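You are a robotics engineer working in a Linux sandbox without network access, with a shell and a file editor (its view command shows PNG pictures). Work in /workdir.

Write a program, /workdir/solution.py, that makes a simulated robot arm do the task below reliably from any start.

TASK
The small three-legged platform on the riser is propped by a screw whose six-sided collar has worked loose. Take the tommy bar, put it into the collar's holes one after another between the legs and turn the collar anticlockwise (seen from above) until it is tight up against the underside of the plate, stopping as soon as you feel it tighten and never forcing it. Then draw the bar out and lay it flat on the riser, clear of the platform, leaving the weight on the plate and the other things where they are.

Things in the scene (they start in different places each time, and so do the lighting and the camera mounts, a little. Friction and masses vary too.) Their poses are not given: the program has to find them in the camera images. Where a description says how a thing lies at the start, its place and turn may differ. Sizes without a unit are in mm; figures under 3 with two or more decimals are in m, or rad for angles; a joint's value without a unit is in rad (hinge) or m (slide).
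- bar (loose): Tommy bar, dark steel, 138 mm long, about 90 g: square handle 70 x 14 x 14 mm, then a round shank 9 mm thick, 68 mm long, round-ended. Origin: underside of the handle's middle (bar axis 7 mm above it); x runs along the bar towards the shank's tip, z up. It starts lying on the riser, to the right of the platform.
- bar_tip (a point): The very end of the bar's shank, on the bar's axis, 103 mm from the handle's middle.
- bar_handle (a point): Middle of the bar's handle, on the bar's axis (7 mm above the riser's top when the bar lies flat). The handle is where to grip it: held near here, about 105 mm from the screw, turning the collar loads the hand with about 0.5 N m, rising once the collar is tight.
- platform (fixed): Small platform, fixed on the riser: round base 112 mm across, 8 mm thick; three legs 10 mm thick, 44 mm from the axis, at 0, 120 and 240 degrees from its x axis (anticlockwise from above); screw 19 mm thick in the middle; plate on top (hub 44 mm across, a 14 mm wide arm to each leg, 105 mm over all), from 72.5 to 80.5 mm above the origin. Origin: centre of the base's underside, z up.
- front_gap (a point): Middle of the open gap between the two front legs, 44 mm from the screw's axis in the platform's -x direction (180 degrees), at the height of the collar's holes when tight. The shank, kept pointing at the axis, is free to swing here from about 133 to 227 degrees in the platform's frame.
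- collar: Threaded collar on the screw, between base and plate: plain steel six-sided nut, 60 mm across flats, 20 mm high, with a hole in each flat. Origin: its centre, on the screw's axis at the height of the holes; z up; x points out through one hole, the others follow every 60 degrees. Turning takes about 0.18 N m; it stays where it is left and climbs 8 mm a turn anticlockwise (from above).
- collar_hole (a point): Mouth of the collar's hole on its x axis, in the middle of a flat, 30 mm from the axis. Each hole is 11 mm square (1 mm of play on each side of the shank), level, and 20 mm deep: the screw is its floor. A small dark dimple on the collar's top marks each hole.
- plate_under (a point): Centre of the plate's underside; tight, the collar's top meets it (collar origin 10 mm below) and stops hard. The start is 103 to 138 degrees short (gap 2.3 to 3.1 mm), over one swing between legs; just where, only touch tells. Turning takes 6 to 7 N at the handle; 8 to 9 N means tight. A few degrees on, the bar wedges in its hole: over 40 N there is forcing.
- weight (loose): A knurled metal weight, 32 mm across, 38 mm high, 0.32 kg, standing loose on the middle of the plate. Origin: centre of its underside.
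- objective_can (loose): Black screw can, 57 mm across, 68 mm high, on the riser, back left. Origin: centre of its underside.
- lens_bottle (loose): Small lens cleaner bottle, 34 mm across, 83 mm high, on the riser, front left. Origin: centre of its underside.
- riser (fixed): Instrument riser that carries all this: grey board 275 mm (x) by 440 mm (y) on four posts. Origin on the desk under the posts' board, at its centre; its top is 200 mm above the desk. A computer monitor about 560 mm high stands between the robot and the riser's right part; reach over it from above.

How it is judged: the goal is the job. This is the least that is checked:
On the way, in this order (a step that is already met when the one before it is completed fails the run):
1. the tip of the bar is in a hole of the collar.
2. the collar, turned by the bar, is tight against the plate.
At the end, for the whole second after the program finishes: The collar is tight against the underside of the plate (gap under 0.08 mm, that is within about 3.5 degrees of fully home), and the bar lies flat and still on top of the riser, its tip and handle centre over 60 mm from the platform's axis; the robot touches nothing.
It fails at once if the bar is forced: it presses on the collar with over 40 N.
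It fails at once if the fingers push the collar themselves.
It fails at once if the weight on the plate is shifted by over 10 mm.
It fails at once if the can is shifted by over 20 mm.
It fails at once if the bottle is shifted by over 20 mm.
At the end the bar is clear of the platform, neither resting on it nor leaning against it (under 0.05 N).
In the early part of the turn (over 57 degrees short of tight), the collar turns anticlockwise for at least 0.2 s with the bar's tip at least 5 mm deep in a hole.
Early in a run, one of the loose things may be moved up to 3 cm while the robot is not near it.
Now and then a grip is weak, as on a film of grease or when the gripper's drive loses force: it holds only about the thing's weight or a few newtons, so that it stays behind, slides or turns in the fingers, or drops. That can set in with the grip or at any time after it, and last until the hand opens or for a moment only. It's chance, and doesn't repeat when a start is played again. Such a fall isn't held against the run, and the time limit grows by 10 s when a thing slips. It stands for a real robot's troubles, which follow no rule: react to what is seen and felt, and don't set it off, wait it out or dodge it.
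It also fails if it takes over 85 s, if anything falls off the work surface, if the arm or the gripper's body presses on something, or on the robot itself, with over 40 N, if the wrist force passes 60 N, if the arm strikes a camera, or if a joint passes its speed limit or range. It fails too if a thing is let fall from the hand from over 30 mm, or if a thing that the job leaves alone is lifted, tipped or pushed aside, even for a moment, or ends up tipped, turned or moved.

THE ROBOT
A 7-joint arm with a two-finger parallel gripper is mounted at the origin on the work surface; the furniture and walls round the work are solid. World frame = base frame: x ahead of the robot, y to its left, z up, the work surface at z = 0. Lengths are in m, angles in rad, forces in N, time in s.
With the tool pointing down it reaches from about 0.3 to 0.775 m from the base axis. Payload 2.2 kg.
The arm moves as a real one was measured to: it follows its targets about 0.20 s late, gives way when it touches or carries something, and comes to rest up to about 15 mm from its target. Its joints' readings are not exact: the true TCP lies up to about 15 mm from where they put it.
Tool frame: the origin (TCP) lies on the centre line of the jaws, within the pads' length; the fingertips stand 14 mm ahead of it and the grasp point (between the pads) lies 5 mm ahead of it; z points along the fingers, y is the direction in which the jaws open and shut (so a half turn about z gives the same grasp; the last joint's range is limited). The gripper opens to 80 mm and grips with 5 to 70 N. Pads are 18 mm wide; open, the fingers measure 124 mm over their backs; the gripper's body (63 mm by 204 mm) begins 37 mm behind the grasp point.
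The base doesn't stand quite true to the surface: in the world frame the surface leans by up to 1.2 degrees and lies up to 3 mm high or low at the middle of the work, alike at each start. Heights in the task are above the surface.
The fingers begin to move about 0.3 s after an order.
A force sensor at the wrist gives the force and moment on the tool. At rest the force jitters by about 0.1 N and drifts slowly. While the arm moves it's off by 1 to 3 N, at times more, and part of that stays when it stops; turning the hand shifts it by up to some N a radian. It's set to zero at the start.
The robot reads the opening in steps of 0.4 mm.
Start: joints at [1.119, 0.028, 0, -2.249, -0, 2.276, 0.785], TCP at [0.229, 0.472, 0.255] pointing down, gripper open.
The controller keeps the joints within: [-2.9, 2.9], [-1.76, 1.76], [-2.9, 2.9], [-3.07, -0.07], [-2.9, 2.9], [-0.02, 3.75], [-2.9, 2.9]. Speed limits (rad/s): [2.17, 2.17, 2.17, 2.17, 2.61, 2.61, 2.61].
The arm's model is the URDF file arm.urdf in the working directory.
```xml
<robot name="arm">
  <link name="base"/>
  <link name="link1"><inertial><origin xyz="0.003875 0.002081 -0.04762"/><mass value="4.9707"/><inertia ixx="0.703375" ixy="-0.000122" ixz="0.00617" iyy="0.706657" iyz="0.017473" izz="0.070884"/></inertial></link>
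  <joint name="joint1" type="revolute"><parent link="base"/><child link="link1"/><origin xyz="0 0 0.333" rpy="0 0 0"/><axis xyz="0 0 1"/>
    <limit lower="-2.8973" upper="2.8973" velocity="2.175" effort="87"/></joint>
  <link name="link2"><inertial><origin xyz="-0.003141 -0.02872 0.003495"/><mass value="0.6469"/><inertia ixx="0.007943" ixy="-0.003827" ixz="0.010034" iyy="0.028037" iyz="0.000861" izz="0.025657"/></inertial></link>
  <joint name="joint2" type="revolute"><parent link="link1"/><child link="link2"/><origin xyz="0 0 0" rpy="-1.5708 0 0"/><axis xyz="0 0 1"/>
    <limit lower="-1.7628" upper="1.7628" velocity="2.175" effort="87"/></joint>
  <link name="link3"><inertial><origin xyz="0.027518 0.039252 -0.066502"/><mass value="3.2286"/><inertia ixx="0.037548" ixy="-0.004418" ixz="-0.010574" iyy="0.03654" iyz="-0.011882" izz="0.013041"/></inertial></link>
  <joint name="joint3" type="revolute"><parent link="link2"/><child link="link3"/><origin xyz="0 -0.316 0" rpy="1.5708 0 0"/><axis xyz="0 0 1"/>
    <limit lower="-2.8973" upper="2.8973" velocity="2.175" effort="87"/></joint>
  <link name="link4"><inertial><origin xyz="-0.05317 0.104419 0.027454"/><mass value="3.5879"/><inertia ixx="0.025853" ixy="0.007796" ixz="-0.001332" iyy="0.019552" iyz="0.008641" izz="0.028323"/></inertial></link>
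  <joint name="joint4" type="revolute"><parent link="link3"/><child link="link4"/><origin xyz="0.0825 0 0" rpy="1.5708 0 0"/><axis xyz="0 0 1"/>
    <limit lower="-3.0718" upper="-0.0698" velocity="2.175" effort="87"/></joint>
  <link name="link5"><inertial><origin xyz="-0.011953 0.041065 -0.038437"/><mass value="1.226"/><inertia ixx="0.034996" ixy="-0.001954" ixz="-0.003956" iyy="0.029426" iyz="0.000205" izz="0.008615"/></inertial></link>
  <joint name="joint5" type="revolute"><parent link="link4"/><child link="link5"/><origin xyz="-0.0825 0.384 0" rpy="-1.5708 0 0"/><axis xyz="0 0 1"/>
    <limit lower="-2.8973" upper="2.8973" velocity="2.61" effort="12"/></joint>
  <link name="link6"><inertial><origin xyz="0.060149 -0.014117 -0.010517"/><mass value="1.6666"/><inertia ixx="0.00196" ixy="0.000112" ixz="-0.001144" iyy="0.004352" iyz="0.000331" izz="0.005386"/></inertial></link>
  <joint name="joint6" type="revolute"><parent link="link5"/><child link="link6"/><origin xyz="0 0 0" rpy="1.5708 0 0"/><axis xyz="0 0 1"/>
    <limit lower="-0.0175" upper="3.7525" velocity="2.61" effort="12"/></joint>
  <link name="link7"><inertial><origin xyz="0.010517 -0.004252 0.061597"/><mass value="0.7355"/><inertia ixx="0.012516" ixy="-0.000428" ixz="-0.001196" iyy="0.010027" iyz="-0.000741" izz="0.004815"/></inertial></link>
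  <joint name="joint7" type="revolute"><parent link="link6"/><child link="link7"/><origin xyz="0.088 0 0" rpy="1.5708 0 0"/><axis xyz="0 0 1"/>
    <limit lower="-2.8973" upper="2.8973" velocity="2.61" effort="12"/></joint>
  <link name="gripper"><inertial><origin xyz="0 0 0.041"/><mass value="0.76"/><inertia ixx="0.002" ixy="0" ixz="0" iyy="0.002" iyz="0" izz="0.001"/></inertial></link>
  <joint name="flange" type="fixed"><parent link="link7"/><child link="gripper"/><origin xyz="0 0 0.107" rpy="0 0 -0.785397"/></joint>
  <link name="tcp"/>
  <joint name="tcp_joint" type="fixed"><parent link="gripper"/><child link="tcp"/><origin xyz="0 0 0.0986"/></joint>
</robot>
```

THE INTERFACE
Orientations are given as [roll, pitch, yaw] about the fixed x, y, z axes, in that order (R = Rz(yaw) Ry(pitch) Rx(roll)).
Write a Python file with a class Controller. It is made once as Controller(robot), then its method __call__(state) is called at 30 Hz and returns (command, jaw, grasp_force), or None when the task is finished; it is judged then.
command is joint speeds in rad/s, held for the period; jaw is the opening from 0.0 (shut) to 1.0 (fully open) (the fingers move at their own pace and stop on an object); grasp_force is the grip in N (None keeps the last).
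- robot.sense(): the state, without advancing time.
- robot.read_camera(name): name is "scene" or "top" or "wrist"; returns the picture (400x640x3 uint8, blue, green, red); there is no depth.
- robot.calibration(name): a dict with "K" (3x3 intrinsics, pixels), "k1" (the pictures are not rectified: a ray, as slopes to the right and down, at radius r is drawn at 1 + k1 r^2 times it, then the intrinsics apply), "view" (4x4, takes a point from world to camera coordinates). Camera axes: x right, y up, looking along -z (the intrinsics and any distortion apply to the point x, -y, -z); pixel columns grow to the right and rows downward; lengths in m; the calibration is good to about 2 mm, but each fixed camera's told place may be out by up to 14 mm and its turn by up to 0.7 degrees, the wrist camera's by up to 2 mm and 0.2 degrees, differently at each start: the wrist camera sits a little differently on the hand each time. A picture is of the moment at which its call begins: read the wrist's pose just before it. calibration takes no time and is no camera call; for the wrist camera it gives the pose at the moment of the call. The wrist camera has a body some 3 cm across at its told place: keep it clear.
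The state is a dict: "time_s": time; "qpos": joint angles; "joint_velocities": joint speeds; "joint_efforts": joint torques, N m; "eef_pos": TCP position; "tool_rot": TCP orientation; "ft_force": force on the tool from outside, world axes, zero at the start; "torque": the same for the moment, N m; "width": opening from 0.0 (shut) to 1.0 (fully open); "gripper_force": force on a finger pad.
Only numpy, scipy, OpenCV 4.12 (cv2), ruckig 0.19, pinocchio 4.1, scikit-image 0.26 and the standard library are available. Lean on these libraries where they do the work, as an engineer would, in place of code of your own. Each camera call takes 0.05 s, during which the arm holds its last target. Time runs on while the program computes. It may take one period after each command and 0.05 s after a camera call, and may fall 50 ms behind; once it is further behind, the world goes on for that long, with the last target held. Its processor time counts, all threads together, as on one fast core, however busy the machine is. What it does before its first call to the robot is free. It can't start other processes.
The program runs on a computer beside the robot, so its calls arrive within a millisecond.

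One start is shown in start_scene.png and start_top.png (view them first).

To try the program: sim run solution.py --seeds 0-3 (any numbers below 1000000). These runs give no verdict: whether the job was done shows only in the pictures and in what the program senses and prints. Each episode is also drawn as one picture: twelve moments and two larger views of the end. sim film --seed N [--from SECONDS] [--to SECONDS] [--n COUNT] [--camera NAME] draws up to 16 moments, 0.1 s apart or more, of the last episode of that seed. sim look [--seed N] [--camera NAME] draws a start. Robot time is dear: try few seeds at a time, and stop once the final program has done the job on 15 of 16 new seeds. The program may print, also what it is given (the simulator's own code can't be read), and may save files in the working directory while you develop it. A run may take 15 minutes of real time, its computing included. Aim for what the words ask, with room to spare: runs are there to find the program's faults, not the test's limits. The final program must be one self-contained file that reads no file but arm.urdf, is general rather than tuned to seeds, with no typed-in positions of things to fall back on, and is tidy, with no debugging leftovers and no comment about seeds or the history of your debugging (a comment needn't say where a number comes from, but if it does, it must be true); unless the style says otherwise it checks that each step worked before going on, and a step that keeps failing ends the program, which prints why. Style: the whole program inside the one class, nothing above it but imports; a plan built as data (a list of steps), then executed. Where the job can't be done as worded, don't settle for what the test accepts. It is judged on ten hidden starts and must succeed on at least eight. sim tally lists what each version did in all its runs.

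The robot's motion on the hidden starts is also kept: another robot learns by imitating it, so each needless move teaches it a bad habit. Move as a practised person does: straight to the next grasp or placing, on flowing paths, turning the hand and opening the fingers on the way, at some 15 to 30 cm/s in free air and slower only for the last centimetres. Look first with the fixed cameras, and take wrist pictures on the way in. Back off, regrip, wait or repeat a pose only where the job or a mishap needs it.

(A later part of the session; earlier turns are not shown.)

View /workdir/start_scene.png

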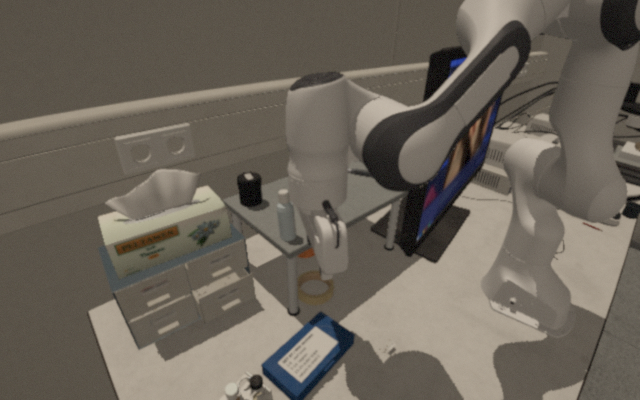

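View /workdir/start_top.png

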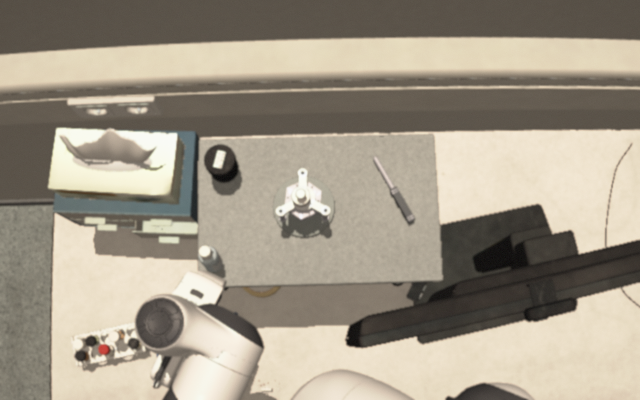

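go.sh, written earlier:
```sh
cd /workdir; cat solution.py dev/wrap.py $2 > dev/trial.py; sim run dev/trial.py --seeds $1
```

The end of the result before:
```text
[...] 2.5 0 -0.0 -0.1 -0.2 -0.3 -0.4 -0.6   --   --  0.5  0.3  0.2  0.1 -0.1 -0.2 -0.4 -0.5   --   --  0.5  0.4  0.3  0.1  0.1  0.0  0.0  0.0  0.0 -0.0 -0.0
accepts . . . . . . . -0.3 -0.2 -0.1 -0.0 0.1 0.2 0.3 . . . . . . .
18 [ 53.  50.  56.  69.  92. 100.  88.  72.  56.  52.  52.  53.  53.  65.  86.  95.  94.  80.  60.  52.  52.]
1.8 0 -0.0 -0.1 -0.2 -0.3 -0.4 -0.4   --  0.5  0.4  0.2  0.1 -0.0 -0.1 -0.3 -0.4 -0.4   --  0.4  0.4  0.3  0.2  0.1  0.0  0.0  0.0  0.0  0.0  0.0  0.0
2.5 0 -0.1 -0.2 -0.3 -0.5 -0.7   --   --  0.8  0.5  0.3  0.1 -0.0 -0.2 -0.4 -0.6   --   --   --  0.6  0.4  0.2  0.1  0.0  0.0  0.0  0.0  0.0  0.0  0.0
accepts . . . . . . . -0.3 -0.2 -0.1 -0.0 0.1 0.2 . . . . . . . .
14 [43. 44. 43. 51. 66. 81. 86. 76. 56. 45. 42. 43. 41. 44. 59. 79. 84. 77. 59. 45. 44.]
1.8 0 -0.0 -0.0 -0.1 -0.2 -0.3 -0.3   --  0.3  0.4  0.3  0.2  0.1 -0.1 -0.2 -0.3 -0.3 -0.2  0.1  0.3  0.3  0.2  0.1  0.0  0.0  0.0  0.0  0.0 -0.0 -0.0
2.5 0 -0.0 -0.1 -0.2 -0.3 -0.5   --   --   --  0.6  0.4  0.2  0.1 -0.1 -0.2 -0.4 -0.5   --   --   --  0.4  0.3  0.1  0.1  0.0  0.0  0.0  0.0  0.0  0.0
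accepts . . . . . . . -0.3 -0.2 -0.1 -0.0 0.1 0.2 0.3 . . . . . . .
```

```bash
cd /workdir && sh dev/go.sh 50,53,54,55
```

```text
seed 50: ran (30.85 s)
  peaks (forces smoothed over 0.04 s; joint_speed as a share of its limit): {'wrist_N': 9.65, 'joint_speed': 0.69}
  printed:
       see_bar 3.4 True [  26.8 -205.1    6.9] 15.5 room 142
       see_bar 4.3 True [  27.6 -206.2    7. ] 12.9 room 144
       see_bar 29.5 True [  18.4 -200.2    6.8] 28.4 room 122
    Done: the collar is tight after 115 degrees and the bar is laid down.
    0.0_survey(0) 0.1_set_out(0) 3.4_reach(0) 5.3_grip(0) 5.9_carry(0) 8.4_insert(0) 9.6_turn(0) 11.2_withdraw(9) 12.0_change_hole(9) 13.3_insert(9) 14.4_turn(9) 17.7_withdraw(70) 18.5_change_hole(70) 19.8_insert(70) 20.9_turn(70) 24.7_withdraw(115) 25.4_lay_down(115) 29.5_check_end(115) 29.5_check_end(115)
    shifts 6.4:0.06,0.04 7.3:0.03,-0.12 7.9:0.06,-0.10 9.6:0.04,-0.05 11.2:-0.07,0.38 11.9:0.00,0.00 13.0:0.11,-0.05 14.4:0.06,-0.10 17.7:-0.06,0.37 18.4:0.01,-0.05 19.5:0.14,-0.32 20.9:0.06,-0.04 24.7:-0.07,0.16 25.3:-0.01,0.16
    collar 2.5:0[23.6,24.1,24.5] 2.8:24[] 3.0:24[] 3.2:24[0.4] 6.4:24[] 7.3:24[-0.2] 7.9:24[] 9.6:*24[] 11.2:*-25[-1.2] 11.9:*-26[] 13.0:-26[] 14.4:*-26[] 17.7:*-25[-0.8] 18.4:*-26[] 19.5:-26[] 20.9:*-26[] 24.7:*23[-4.0] 25.3:*19[]
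    hold [104.8  -0.2  10.    0.3   0. ] cal [-0.1 -0.1 -0.7  0.2 -0.3  0.2 -1.4  0.  -0.  -0.8 -2.2 -0.8 -0.4 -0.1 -0.6 12.6  9.   1.8  0.1  3.5] [475.9 296.2 201.8]
    innov 2.3:3/90.4 2.5:3/2.3 2.8:3/4.1 3.0:3/0.6 3.2:3/0.8 7.3:1/1.2 9.6:1/12.8 11.2:1/3.2 14.4:1/1.9 17.7:1/0.5 20.9:1/0.8 24.7:1/0.9
    swing [ 26.  -10.  -26.4  34.8] loose {'can': array([64., 98.]), 'bottle': array([-135.,  124.])} monitor [209.4 216.3] [ 17.5 -98.4]
    saved 26
seed 53: ran (29.78 s)
  peaks (forces smoothed over 0.04 s; joint_speed as a share of its limit): {'wrist_N': 10.31, 'joint_speed': 0.78}
  printed:
       see_bar 3.4 False [ -36.8 -235.1    7. ] 45.0 room 103
       see_bar 4.1 True [ -30.4 -257.6    7.1] 46.3 room 125
       see_bar 28.4 True [ -30.1 -257.8    6.9] 46.8 room 124
    Done: the collar is tight after 115 degrees and the bar is laid down.
    0.0_survey(0) 0.1_set_out(0) 3.4_reach(0) 5.7_grip(0) 6.0_carry(0) 8.6_insert(0) 9.7_turn(-0) 12.2_withdraw(37) 12.8_change_hole(37) 13.9_insert(37) 15.1_turn(37) 18.2_withdraw(97) 18.9_change_hole(97) 20.0_insert(97) 21.1_turn(97) 23.6_withdraw(115) 24.2_lay_down(115) 28.4_check_end(115) 28.4_check_end(115)
    shifts 6.4:0.00,0.03 7.5:0.01,0.15 8.0:0.00,0.21 9.7:0.01,-0.11 12.2:0.00,-0.36 12.8:0.00,0.03 13.7:0.00,0.03 15.1:0.02,-0.02 18.2:0.01,-0.24 18.8:0.00,0.08 19.7:0.00,0.07 21.1:0.01,0.04 23.6:0.03,0.15 24.2:-0.00,-0.04
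    collar 2.5:0[15.8,16.0] 2.8:16[-0.1,-0.3] 3.0:16[-0.0,0.2,0.1] 3.2:16[0.2,0.3] 6.4:16[] 7.5:16[0.4] 8.0:16[0.1] 9.7:*16[-0.1] 12.2:*-8[1.2,1.2] 12.8:*-7[] 13.7:-7[] 15.1:*-7[-0.1,-1.6] 18.2:*-8[1.1,1.0] 18.8:*-7[] 19.7:-7[] 21.1:*-7[-1.2,-0.2] 23.6:*13[-2.3] 24.2:*11[]
    hold [87.3 -0.2 10.   0.4  0. ] cal [-0.1  0.1 -1.9  0.2 -0.6 -0.  -0.1 -0.1  1.  -1.  -1.  -1.3 -0.8 -0.3 -0.1  1.9  9.5  0.8 -7.5 -4.2] [481.7 352.7 200.8]
    innov 2.3:3/56.2 2.5:3/7.6 2.8:3/4.5 3.0:3/1.4 3.2:2/1.0 7.5:2/1.8 8.0:1/2.8 9.7:2/3.8 12.2:1/3.9 12.8:1/1.3 15.1:1/0.5 18.2:1/0.9 18.8:1/0.9 21.1:1/0.6 23.6:2/1.9
    swing [ 0.   0.  -8.8 52.3] loose {'bottle': array([-137.,   66.])} monitor [220.3 203. ] [  7.6 -99.7]
    saved 25
seed 54: ran (29.52 s)
  peaks (forces smoothed over 0.04 s; joint_speed as a share of its limit): {'wrist_N': 9.83, 'joint_speed': 0.76}
  printed:
       see_bar 3.4 True [  -6.5 -195.7    7.2] 33.6 room 97
       see_bar 4.2 True [  -6.2 -195.9    7. ] 33.0 room 98
       see_bar 28.2 True [  -5.8 -195.9    6.9] 32.8 room 99
    Done: the collar is tight after 122 degrees and the bar is laid down.
    0.0_survey(0) 0.1_set_out(0) 3.4_reach(0) 5.2_grip(0) 5.5_carry(0) 8.0_insert(0) 9.2_turn(-0) 11.9_withdraw(46) 12.5_change_hole(46) 13.6_insert(46) 14.8_turn(46) 18.0_withdraw(105) 18.8_change_hole(105) 19.9_insert(105) 21.0_turn(105) 23.4_withdraw(122) 24.0_lay_down(122) 28.1_check_end(122) 28.2_check_end(122)
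    shifts 5.9:0.01,0.08 6.9:0.01,0.28 7.5:0.00,0.07 9.2:0.01,-0.11 11.9:0.01,-0.02 12.5:0.00,-0.06 13.4:-0.00,0.06 14.8:0.01,-0.07 18.0:0.02,0.03 18.7:0.00,-0.05 19.6:-0.00,0.09 21.0:0.01,-0.09 23.4:0.02,0.07 24.0:-0.00,0.30
    collar 2.5:0[-0.5,-1.2] 2.8:-1[0.3,-0.4] 3.0:-1[0.2,0.9,0.1] 3.2:-1[-0.1,0.4,0.2] 5.9:-1[] 6.9:-1[0.1,0.1] 7.5:-0[-0.1] 9.2:*-1[-0.2,18.3] 11.9:*-16[1.3,1.2] 12.5:*-15[] 13.4:-15[] 14.8:*-15[-0.0,-1.6,-25.3] 18.0:*-16[1.2,1.0] 18.7:*-15[] 19.6:-15[] 21.0:*-15[0.1,-0.9,-24.7] 23.4:*3[-1.9,15.6] 24.0:*1[]
    hold [88.1 -0.4 10.2 -0.1  0. ] cal [ -0.4   0.2  -2.2   0.3  -0.4  -1.2  -0.5  -0.6   1.   -0.3  -0.3  -1.2  -0.7  -1.1  -0.2 -13.2   7.4   0.7  -4.3   1.1] [454.9 339.6 200.7]
    innov 2.3:3/95.2 2.5:3/5.0 2.8:3/5.4 3.0:3/1.0 3.2:3/0.8 6.9:2/1.8 7.5:1/2.9 9.2:2/2.8 11.9:1/2.6 12.5:1/0.2 14.8:1/0.0 18.0:1/0.3 18.7:1/0.4 21.0:1/0.0 23.4:2/1.8
    swing [  0.    0.  -17.   44.1] loose {'can': array([82., 80.]), 'bottle': array([-94.,  76.])} monitor [214.2 211.7] [  9.7 -99.5]
    saved 27
seed 55: ran (25.42 s)
  peaks (forces smoothed over 0.04 s; joint_speed as a share of its limit): {'wrist_N': 10.44, 'joint_speed': 0.71}
  printed:
       see_bar 3.4 True [ -32.7 -202.6    7.3] 21.4 room 114
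       see_bar 4.1 True [ -33.8 -200.9    6.7] 23.7 room 108
       see_bar 24.1 True [ -33.4 -200.5    6.9] 23.7 room 107
    Done: the collar is tight after 112 degrees and the bar is laid down.
    0.0_survey(0) 0.1_set_out(0) 3.4_reach(0) 5.1_grip(0) 5.4_carry(0) 8.1_insert(0) 9.2_turn(-0) 12.8_withdraw(70) 13.5_change_hole(70) 14.7_insert(70) 15.8_turn(70) 19.3_withdraw(112) 20.1_lay_down(112) 24.0_check_end(112) 24.1_check_end(112)
    shifts 5.8:0.01,0.02 7.0:0.00,0.29 7.6:0.03,-0.34 9.2:0.03,0.02 12.8:-0.01,-0.22 13.5:0.00,0.08 14.5:0.01,0.11 15.8:0.03,-0.06 19.3:0.00,0.11 20.0:0.01,-0.02
    collar 2.5:0[26.2,26.0,26.0,25.9] 2.8:26[0.1,-0.2,0.6,-0.0,-0.2] 3.0:26[0.5,0.0,-0.3,0.6,0.3,-0.1] 3.2:26[0.2,-0.2,0.5,0.4] 5.8:26[] 7.0:26[-0.1,0.1,-0.4,-0.0,0.2,-14.1] 7.6:26[0.0] 9.2:*26[-0.0,-0.0,0.0,-12.9] 12.8:*-26[1.4,1.3] 13.5:*-24[] 14.5:-24[] 15.8:*-24[0.2,-0.5,-23.5] 19.3:*20[-1.9] 20.0:*18[]
    hold [87.  -0.1 10.1  1.1  0. ] cal [ 0.1 -0.7 -0.1 -0.   0.8  0.3  1.2  0.3  0.4 -1.9 -0.7 -0.3  0.4  0.9  0.5 11.8 -1.7  1.6 10.7 -4.2] [475.1 301.7 201.6]
    innov 2.3:3/63.8 2.5:3/6.9 2.8:3/6.8 3.0:3/4.1 3.2:3/2.7 7.0:2/7.2 7.6:1/5.3 9.2:1/3.0 12.8:1/2.5 13.5:1/1.4 15.8:1/0.4 19.3:1/1.0 20.0:1/0.8
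    swing [ 15.  -10.  -35.   34.3] loose {'can': array([ 44., 122.]), 'bottle': array([-109.,  130.])} monitor [218.5 215.7] [  3.9 -99.9]
    saved 24
seed 50 drawn, picture: /workdir/pics/film_31_50.png
seed 53 drawn, picture: /workdir/pics/film_31_53.png
seed 54 drawn, picture: /workdir/pics/film_31_54.png
seed 55 drawn, picture: /workdir/pics/film_31_55.png
4 run
```

```bash
cd /workdir && python - <<'EOF'
import pickle,cv2,numpy as np
log,pics,_=pickle.load(open('dev/runs/025.pkl','rb'))
t=[p for p in pics if p['name']=='top'];w=[p for p in pics if p['step']=='_reach' or abs(p['st']['time_s']-3.45)<.1]
w=[p for p in w if p['name']=='wrist']
cv2.imwrite('dev/w.png',np.vstack([np.hstack([t[0]['im'],t[1]['im']]),np.hstack([w[0]['im'],w[-1]['im']])]))
EOF
```

View /workdir/dev/w.png

View /workdir/pics/film_31_50.png

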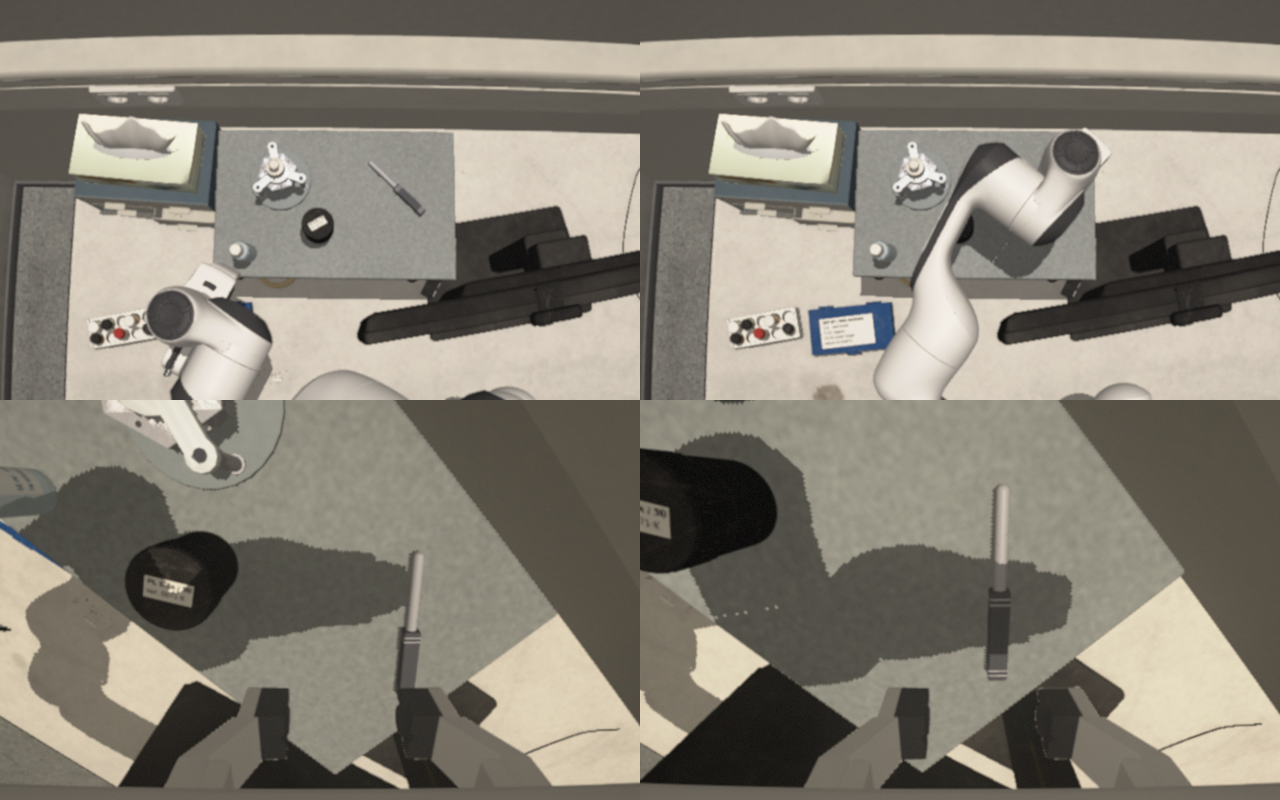

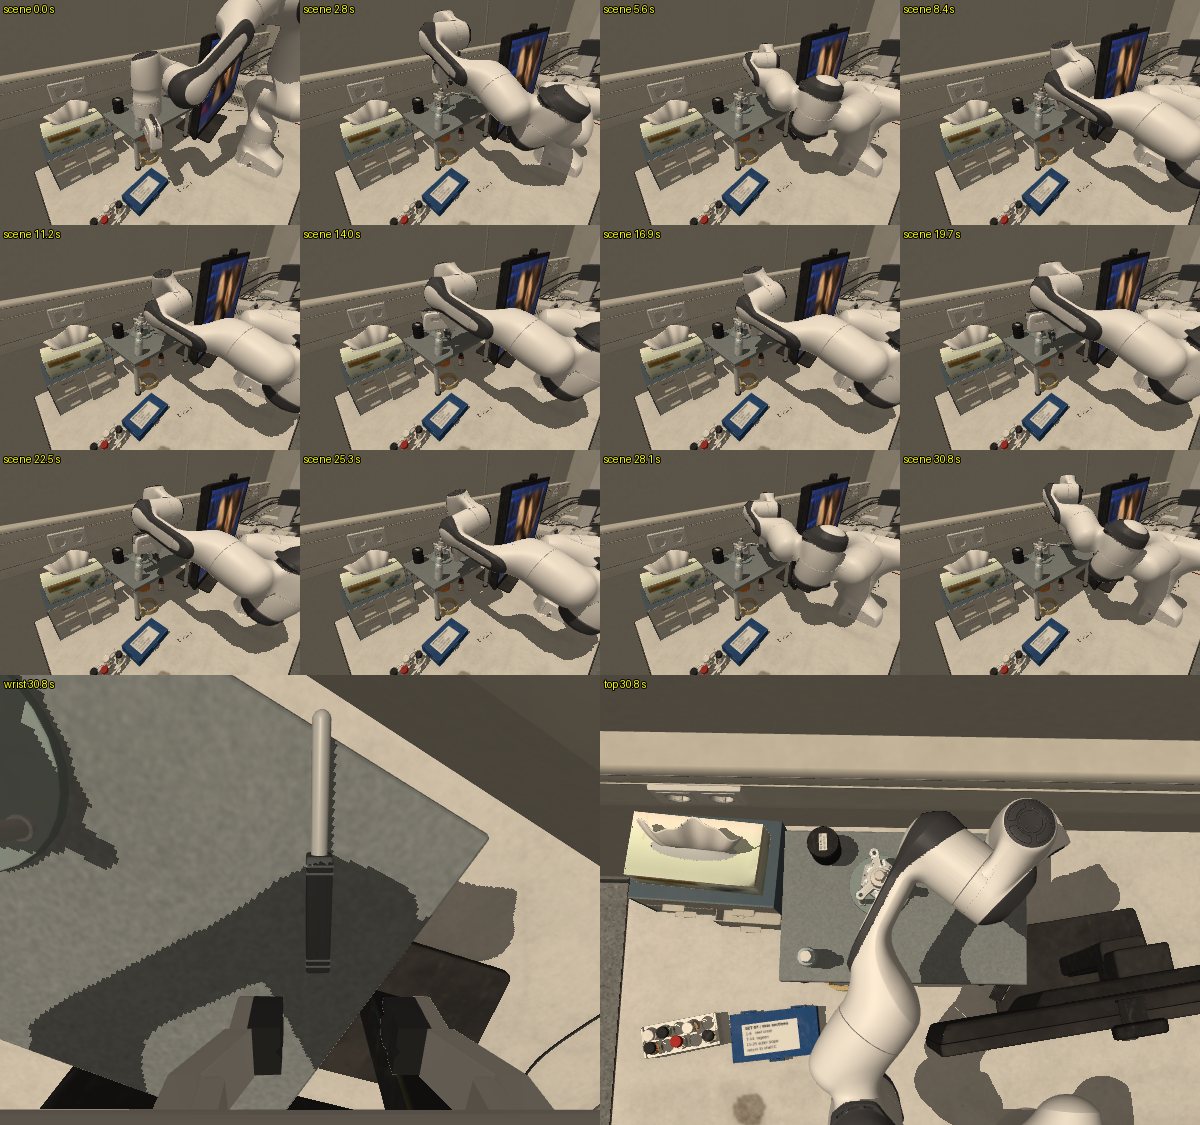

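```bash
cd /workdir && sim tally | tail -4; python - <<'EOF'
import pickle,cv2,numpy as np
np.set_printoptions(precision=1,suppress=True,linewidth=200)
log,pics,_=pickle.load(open('dev/runs/025.pkl','rb'))
for l in log[::6]:
    if 9.5<l['st']['time_s']<12.6: print('%.1f'%l['st']['time_s'],l['st']['ft_force'],np.degrees(l['course']['heading']).round())
EOF
```

View /workdir/pics/film_31_53.png

```text
version 15, dev/trial.py: 1 runs, on seeds 2; peak wrist force 10 N, highest fall 0 mm, largest shift of a thing to be left alone 0 mm
version 16, dev/trial.py: 3 runs, on seeds 50-52; peak wrist force 10 N, highest fall 0 mm, largest shift of a thing to be left alone 0 mm
version 17, dev/trial.py: 4 runs, on seeds 50,53-55; peak wrist force 10 N, highest fall 0 mm, largest shift of a thing to be left alone 80 mm
The program as it stands hasn't run.
9.7 [-0.1  0.2 -0.6] 16.0
9.9 [-0.1  1.1 -0.8] 18.0
10.1 [-1.9  3.7 -0. ] 20.0
10.3 [-2.4  4.9  0.3] 23.0
10.5 [-3.4  5.8  0.8] 24.0
10.7 [-2.4  6.5  0. ] 24.0
10.9 [-3.6  6.7 -0.3] 27.0
11.1 [-4.2  5.9  0.3] 35.0
11.3 [-4.8  5.8 -0. ] 43.0
11.5 [-4.7  5.1 -0.4] 50.0
11.7 [-5.6  4.8 -0.7] 55.0
11.9 [-5.4  4.  -0.7] 57.0
12.1 [-3.8  1.5 -0.4] 54.0
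12.3 [ 0.8  0.3 -0.3] 53.0
12.6 [ 0.4  0.6 -0.7] 53.0
```

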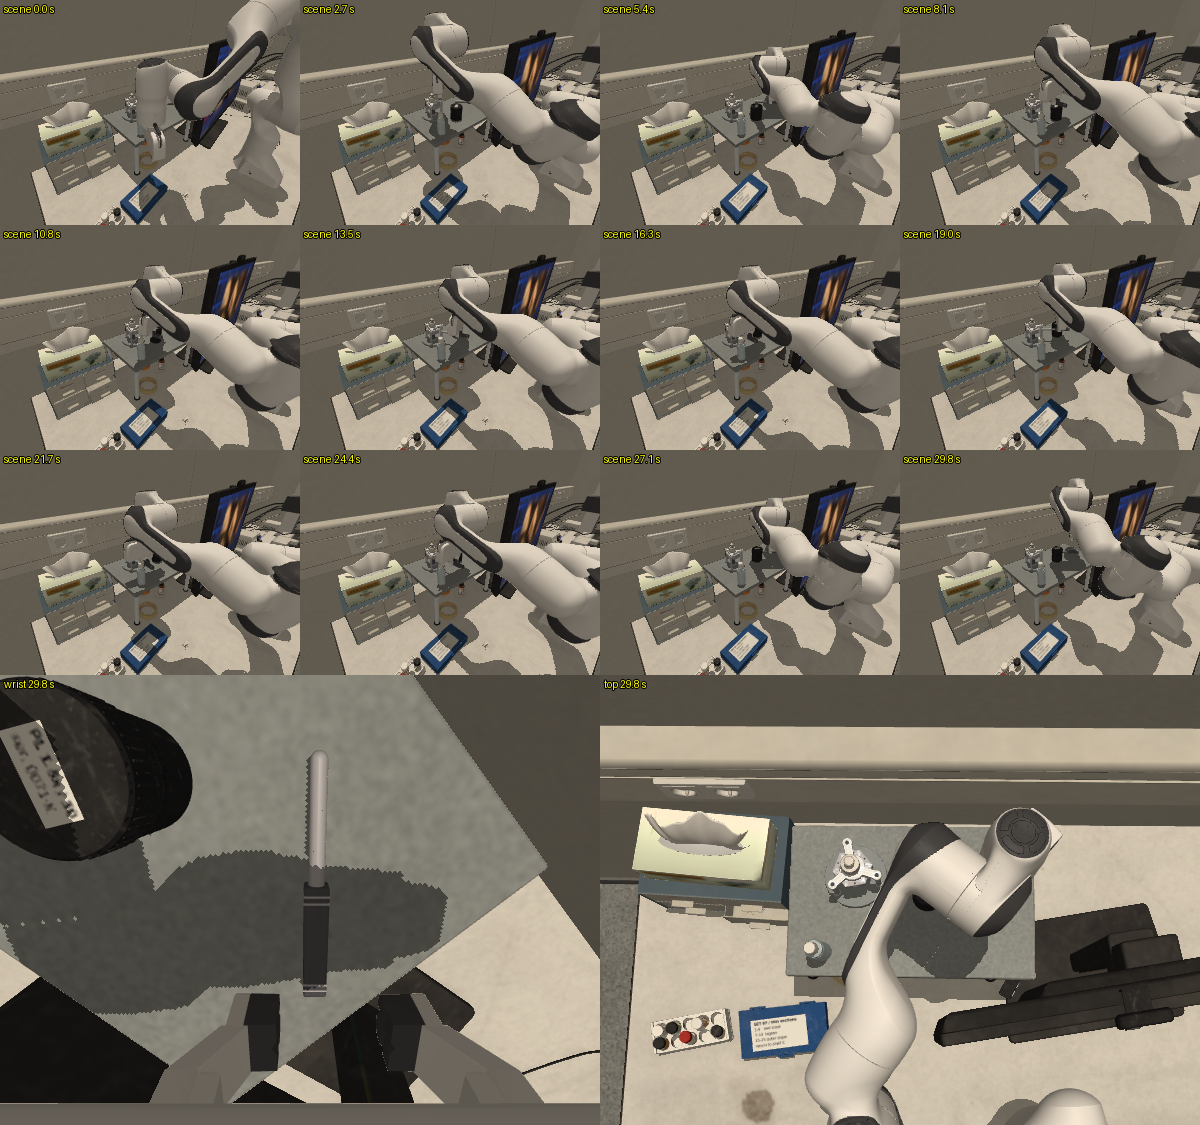

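```bash
cd /workdir && mkdir -p dev/looks && time (for s in $(seq 200 359); do f=$(sim look --seed $s --camera top | awk '{print $2}'); cp $f dev/looks/$s.png; done); ls dev/looks | wc -l; ls pics | grep -c look
```

```text
160
201

real	6m56.785s
user	0m4.801s
sys	0m1.333s
```

```bash
cd /workdir && cat > dev/a57.py <<'EOF'
import cv2,numpy as np,glob
F=sorted(glob.glob('dev/looks/*.png'))
for k in range(2):
    T=[]
    for f in F[80*k:80*k+80]:
        im=cv2.imread(f)[105:300,190:480].copy();im=cv2.resize(im,None,fx=.68,fy=.68,interpolation=cv2.INTER_AREA);cv2.putText(im,f[-7:-4],(160,128),0,.45,(0,255,255));T.append(im)
    cv2.imwrite('dev/m%d.png'%k,np.vstack([np.hstack(T[8*i:8*i+8]) for i in range(10)]))
EOF
python dev/a57.py
```

View /workdir/dev/m0.png

View /workdir/dev/m1.png

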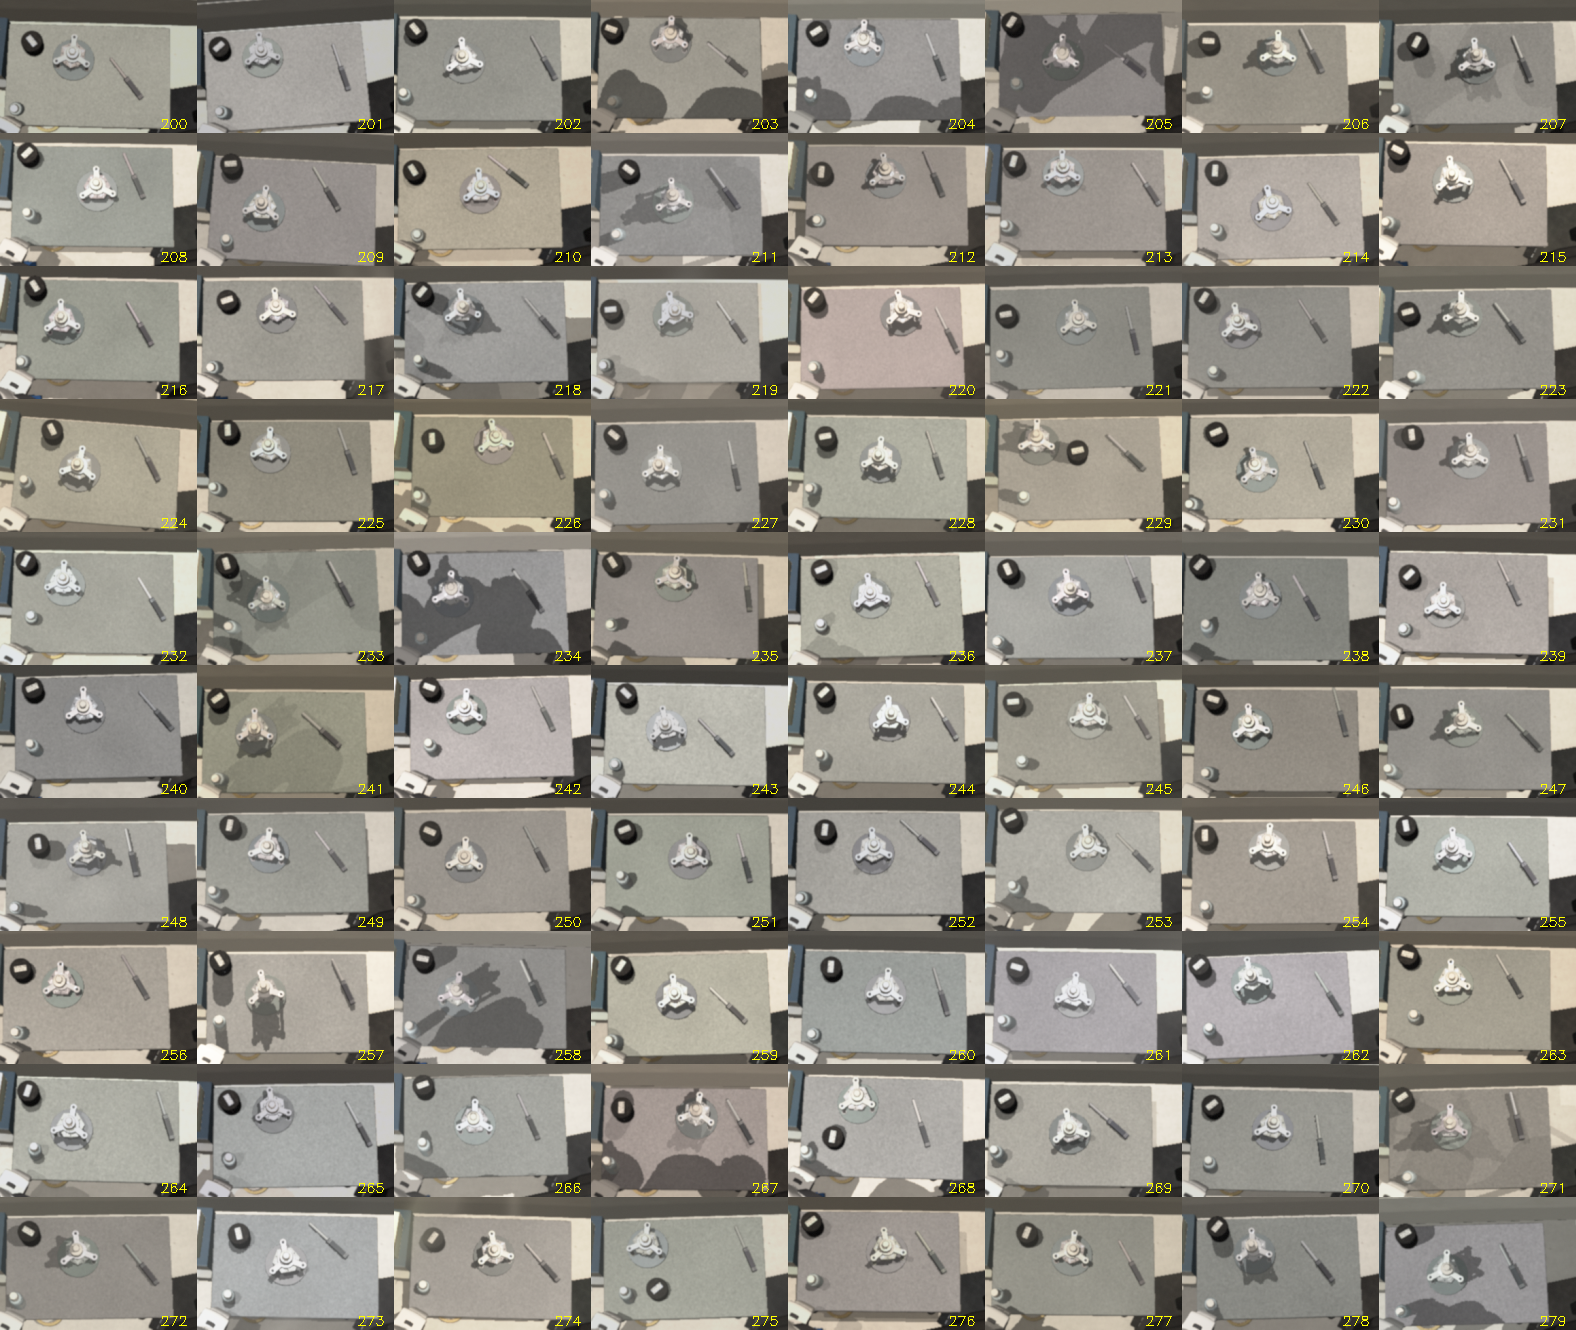

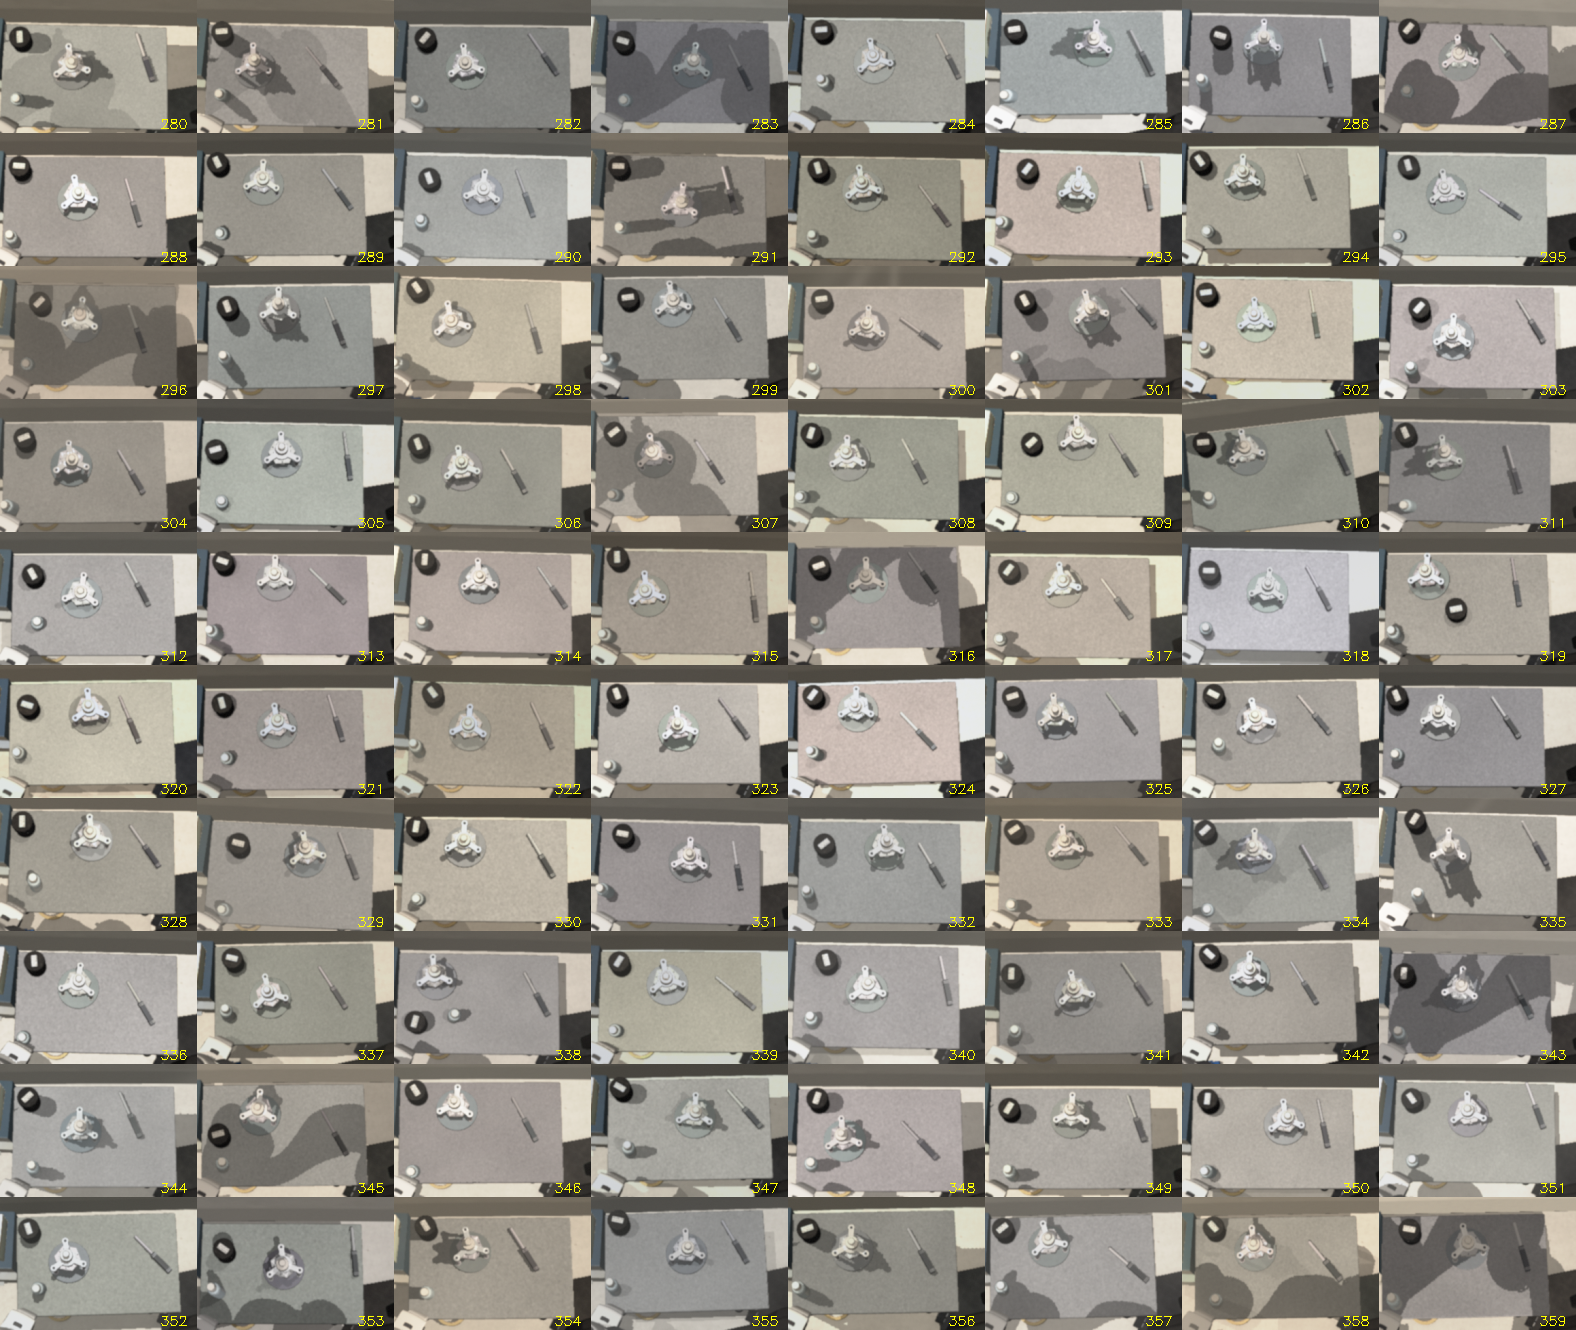

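```bash
cd /workdir && cat > dev/e53.py <<'EOF'
from dev.ed import Ed
e=Ed()
e.between('    def _find_can(self','    def _find_bottle(self','''    def _find_can(self, view, near, half):
        """The can, as a disc that is black all round, with a light label in it and lighter ground about it."""
        image, _, to_work = self._plan_view(view, np.r_[near[:2], self.RISER_TOP + 0.066], half + 0.025, 0.002)
        rim = cv2.dilate(cv2.blur(image, (2, 2)), self._ring(11.5), borderValue=10)
        ground = cv2.filter2D(image, -1, self._ring(19) / 16)
        score = np.minimum(cv2.blur(image, (7, 7)), ground) - rim
        row, col = np.unravel_index(score.argmax(), score.shape)
        rows, cols = np.nonzero(score[row - 3:row + 4, col - 3:col + 4] > 0.8 * score.max())
        return to_work(col - 3 + cols.mean(), row - 3 + rows.mean())[:2] if score.max() > 0.3 else None

''')
e.between('        can = self._find_can(view, axis','        if can is not None:','''        anywhere = [-0.04, 0.06], np.array([0.15, 0.21])
        near, half = (self.loose["can"], 0.04) if "can" in self.loose else anywhere
        can = self._find_can(view, axis + near, half)
''')
e.rep('''if "bottle" in self.loose else ([-0.09, 0.13], 0.1)''','''if "bottle" in self.loose else anywhere''')
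e.save()
EOF
python -m dev.e53
cat > dev/a58.py <<'EOF'
import pickle,glob,cv2,sys,time,numpy as np,pinocchio as pin
src=open('solution.py').read()
src=src.replace("        row, col = np.unravel_index(score.argmax(), score.shape)\n        rows, cols = np.nonzero(score[row - 3","        self.cs=score.max();row, col = np.unravel_index(score.argmax(), score.shape);s2=score.copy();s2[max(row-15,0):row+15,max(col-15,0):col+15]=-1;self.cs2=s2.max()\n        rows, cols = np.nonzero(score[row - 3")
src=src.replace("        return places.reshape(-1, 2)","        self.bs=match.max();self.bs2=match[np.linalg.norm(places-places.reshape(-1, 2)[match.argmax()],axis=-1)>.02].max()\n        return places.reshape(-1, 2)")
g={};exec(src,g);C=g['Controller']
np.set_printoptions(precision=0,suppress=True,linewidth=220)
cal=pickle.load(open(glob.glob('dev/probe_*.pkl')[0],'rb'))['top'][1]
F=['pics/look_%d.png'%k for k in range(1,41)]+sorted(glob.glob('dev/looks/*.png'));T=[];out=[];S=[]
for f in F:
    c=C(None);im=cv2.imread(f);v=c.View(cv2.cvtColor(im,6).astype(np.float32),cal['K'],cal['k1'],pin.SE3(np.diag([1.,-1,-1,1])@cal['view']))
    fd=c._find_legs(v,c._under_camera(v,.2805),(.3,.45),.001)
    if fd is None: print(f,'no platform');continue
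    c.top_axis=np.r_[fd[0][:2],.2];c.cal=np.r_[np.zeros(15),c.top_axis,fd[1],0]
    b=c._find_bar(v,c.axis+[0,-.17,.007],.14);e,w=c._find_monitor(v);t=time.process_time();c._see_loose_things(v);t=time.process_time()-t
    if b is None: print(f,'no bar');continue
    du=c._find_duct(v,b[0][1])
    def P(p): return tuple(c._project(v,np.array(p)).round().astype(int).tolist())
    for k,z,col in(('can',.266,(0,0,255)),('bottle',.283,(0,255,0))):
        if k in c.loose: cv2.circle(im,P([*(c.loose[k]+c.axis[:2]),z]),13,col,2)
    cv2.line(im,P(b[0]+[0,.02,0]),P(b[0]+[0,.02,0]+.1*c._ahead(b[1])),(255,0,0),2)
    for h in c._leg_heads(c.cal): cv2.circle(im,P(h),4,(255,0,255),2)
    im=cv2.resize(im[105:320,170:480],None,fx=.5,fy=.5,interpolation=cv2.INTER_AREA);cv2.putText(im,f[-7:-4],(120,100),0,.45,(0,255,255));T.append(im)
    S.append((c.cs,c.cs2,c.bs,c.bs2,t))
    if c.cs<.45 or c.cs2>.25 or c.bs<.5 or c.bs2>c.bs-.1: print(f,'can %.2f %.2f bottle %.2f %.2f'%S[-1][:4])
    out.append((f,c.cal,(b[0]-c.top_axis,b[1]),c.loose,(e-c.axis[:2],w),du-c.axis[0]))
pickle.dump(out,open('dev/starts2.pkl','wb'))
print(100*np.percentile(S,[0,5,50,95,100],axis=0))
T+=[T[0]*0]*(200-len(T))
for k in range(2): cv2.imwrite('dev/m%d.png'%k,np.vstack([np.hstack(T[100*k+10*i:100*k+10*i+10]) for i in range(10)]))
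EOF
python -m dev.a58
```

```text
pics/look_4.png can 0.49 0.01 bottle 0.57 0.54
pics/look_5.png can 0.23 0.01 bottle 0.90 0.73
pics/look_9.png can 0.36 0.00 bottle 0.86 0.69
pics/look_19.png can 0.50 0.00 bottle 0.74 0.69
pics/look_20.png can 0.47 0.09 bottle 0.73 0.71
pics/look_22.png can 0.63 0.01 bottle 0.69 0.68
pics/look_24.png can 0.42 0.00 bottle 0.88 0.55
pics/look_26.png can 0.75 0.00 bottle 0.75 0.70
pics/look_28.png can 0.32 0.00 bottle 0.92 0.69
pics/look_31.png can 0.39 0.02 bottle 0.88 0.80
pics/look_34.png can 0.38 0.01 bottle 0.90 0.78
pics/look_38.png can 0.60 0.01 bottle 0.85 0.81
dev/looks/203.png can 0.42 0.18 bottle 0.70 0.68
dev/looks/209.png can 0.42 0.05 bottle 0.92 0.70
dev/looks/211.png can 0.74 0.02 bottle 0.81 0.73
dev/looks/215.png can 0.16 0.01 bottle 0.76 0.74
dev/looks/216.png can 0.36 0.00 bottle 0.85 0.74
dev/looks/220.png can 0.41 0.03 bottle 0.88 0.69
dev/looks/234.png can 0.70 0.02 bottle 0.69 0.68
dev/looks/242.png can 0.35 0.01 bottle 0.87 0.74
dev/looks/253.png can 0.38 0.00 bottle 0.89 0.59
dev/looks/254.png can 0.39 0.07 bottle 0.93 0.68
dev/looks/257.png can 0.31 0.01 bottle 0.87 0.70
dev/looks/258.png can 0.62 0.08 bottle 0.83 0.76
dev/looks/259.png can 0.59 -0.00 bottle 0.82 0.72
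dev/looks/262.png can 0.28 0.00 bottle 0.85 0.76
dev/looks/264.png can 0.40 0.05 bottle 0.87 0.74
dev/looks/268.png can 0.98 0.00 bottle 0.80 0.75
dev/looks/271.png can 0.42 0.05 bottle 0.82 0.72
dev/looks/274.png can 0.35 0.00 bottle 0.93 0.72
dev/looks/277.png can 0.64 0.00 bottle 0.75 0.70
dev/looks/281.png can 0.40 0.02 bottle 0.91 0.88
dev/looks/287.png can 0.77 0.09 bottle 0.72 0.67
dev/looks/289.png can 0.24 0.00 bottle 0.92 0.73
dev/looks/291.png can 0.41 0.10 bottle 0.89 0.68
dev/looks/293.png can 0.76 0.01 bottle 0.75 0.71
dev/looks/294.png can 0.42 0.01 bottle 0.90 0.88
dev/looks/296.png can 0.39 0.10 bottle 0.92 0.71
dev/looks/298.png can 0.47 -0.00 bottle 0.82 0.75
dev/looks/299.png can 0.84 0.01 bottle 0.72 0.72
dev/looks/303.png can 0.71 0.03 bottle 0.87 0.80
dev/looks/304.png can 0.55 0.00 bottle 0.76 0.69
dev/looks/308.png can 0.65 0.01 bottle 0.84 0.84
dev/looks/313.png can 0.27 0.03 bottle 0.73 0.69
dev/looks/314.png can 0.33 0.02 bottle 0.90 0.71
dev/looks/315.png can 0.35 -0.00 bottle 0.73 0.71
dev/looks/327.png can 0.28 0.05 bottle 0.90 0.74
dev/looks/330.png can 0.31 0.00 bottle 0.89 0.76
dev/looks/333.png can 0.51 0.00 bottle 0.91 0.84
dev/looks/334.png can 0.42 0.08 bottle 0.91 0.70
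dev/looks/341.png can 0.31 0.00 bottle 0.93 0.70
dev/looks/347.png can 0.39 -0.00 bottle 0.85 0.62
dev/looks/351.png can 0.57 0.00 bottle 0.86 0.79
dev/looks/354.png can 0.38 0.03 bottle 0.73 0.69
dev/looks/355.png can 0.23 0.00 bottle 0.86 0.72
dev/looks/357.png can 0.42 0.08 bottle 0.89 0.70
dev/looks/358.png can 0.50 0.00 bottle 0.72 0.70
[[ 16.  -0.  57.  53.   4.]
 [ 32.  -0.  73.  56.   5.]
 [ 61.   1.  89.  70.   5.]
 [ 87.  12.  95.  79.   5.]
 [102.  19.  98.  88.   6.]]
```

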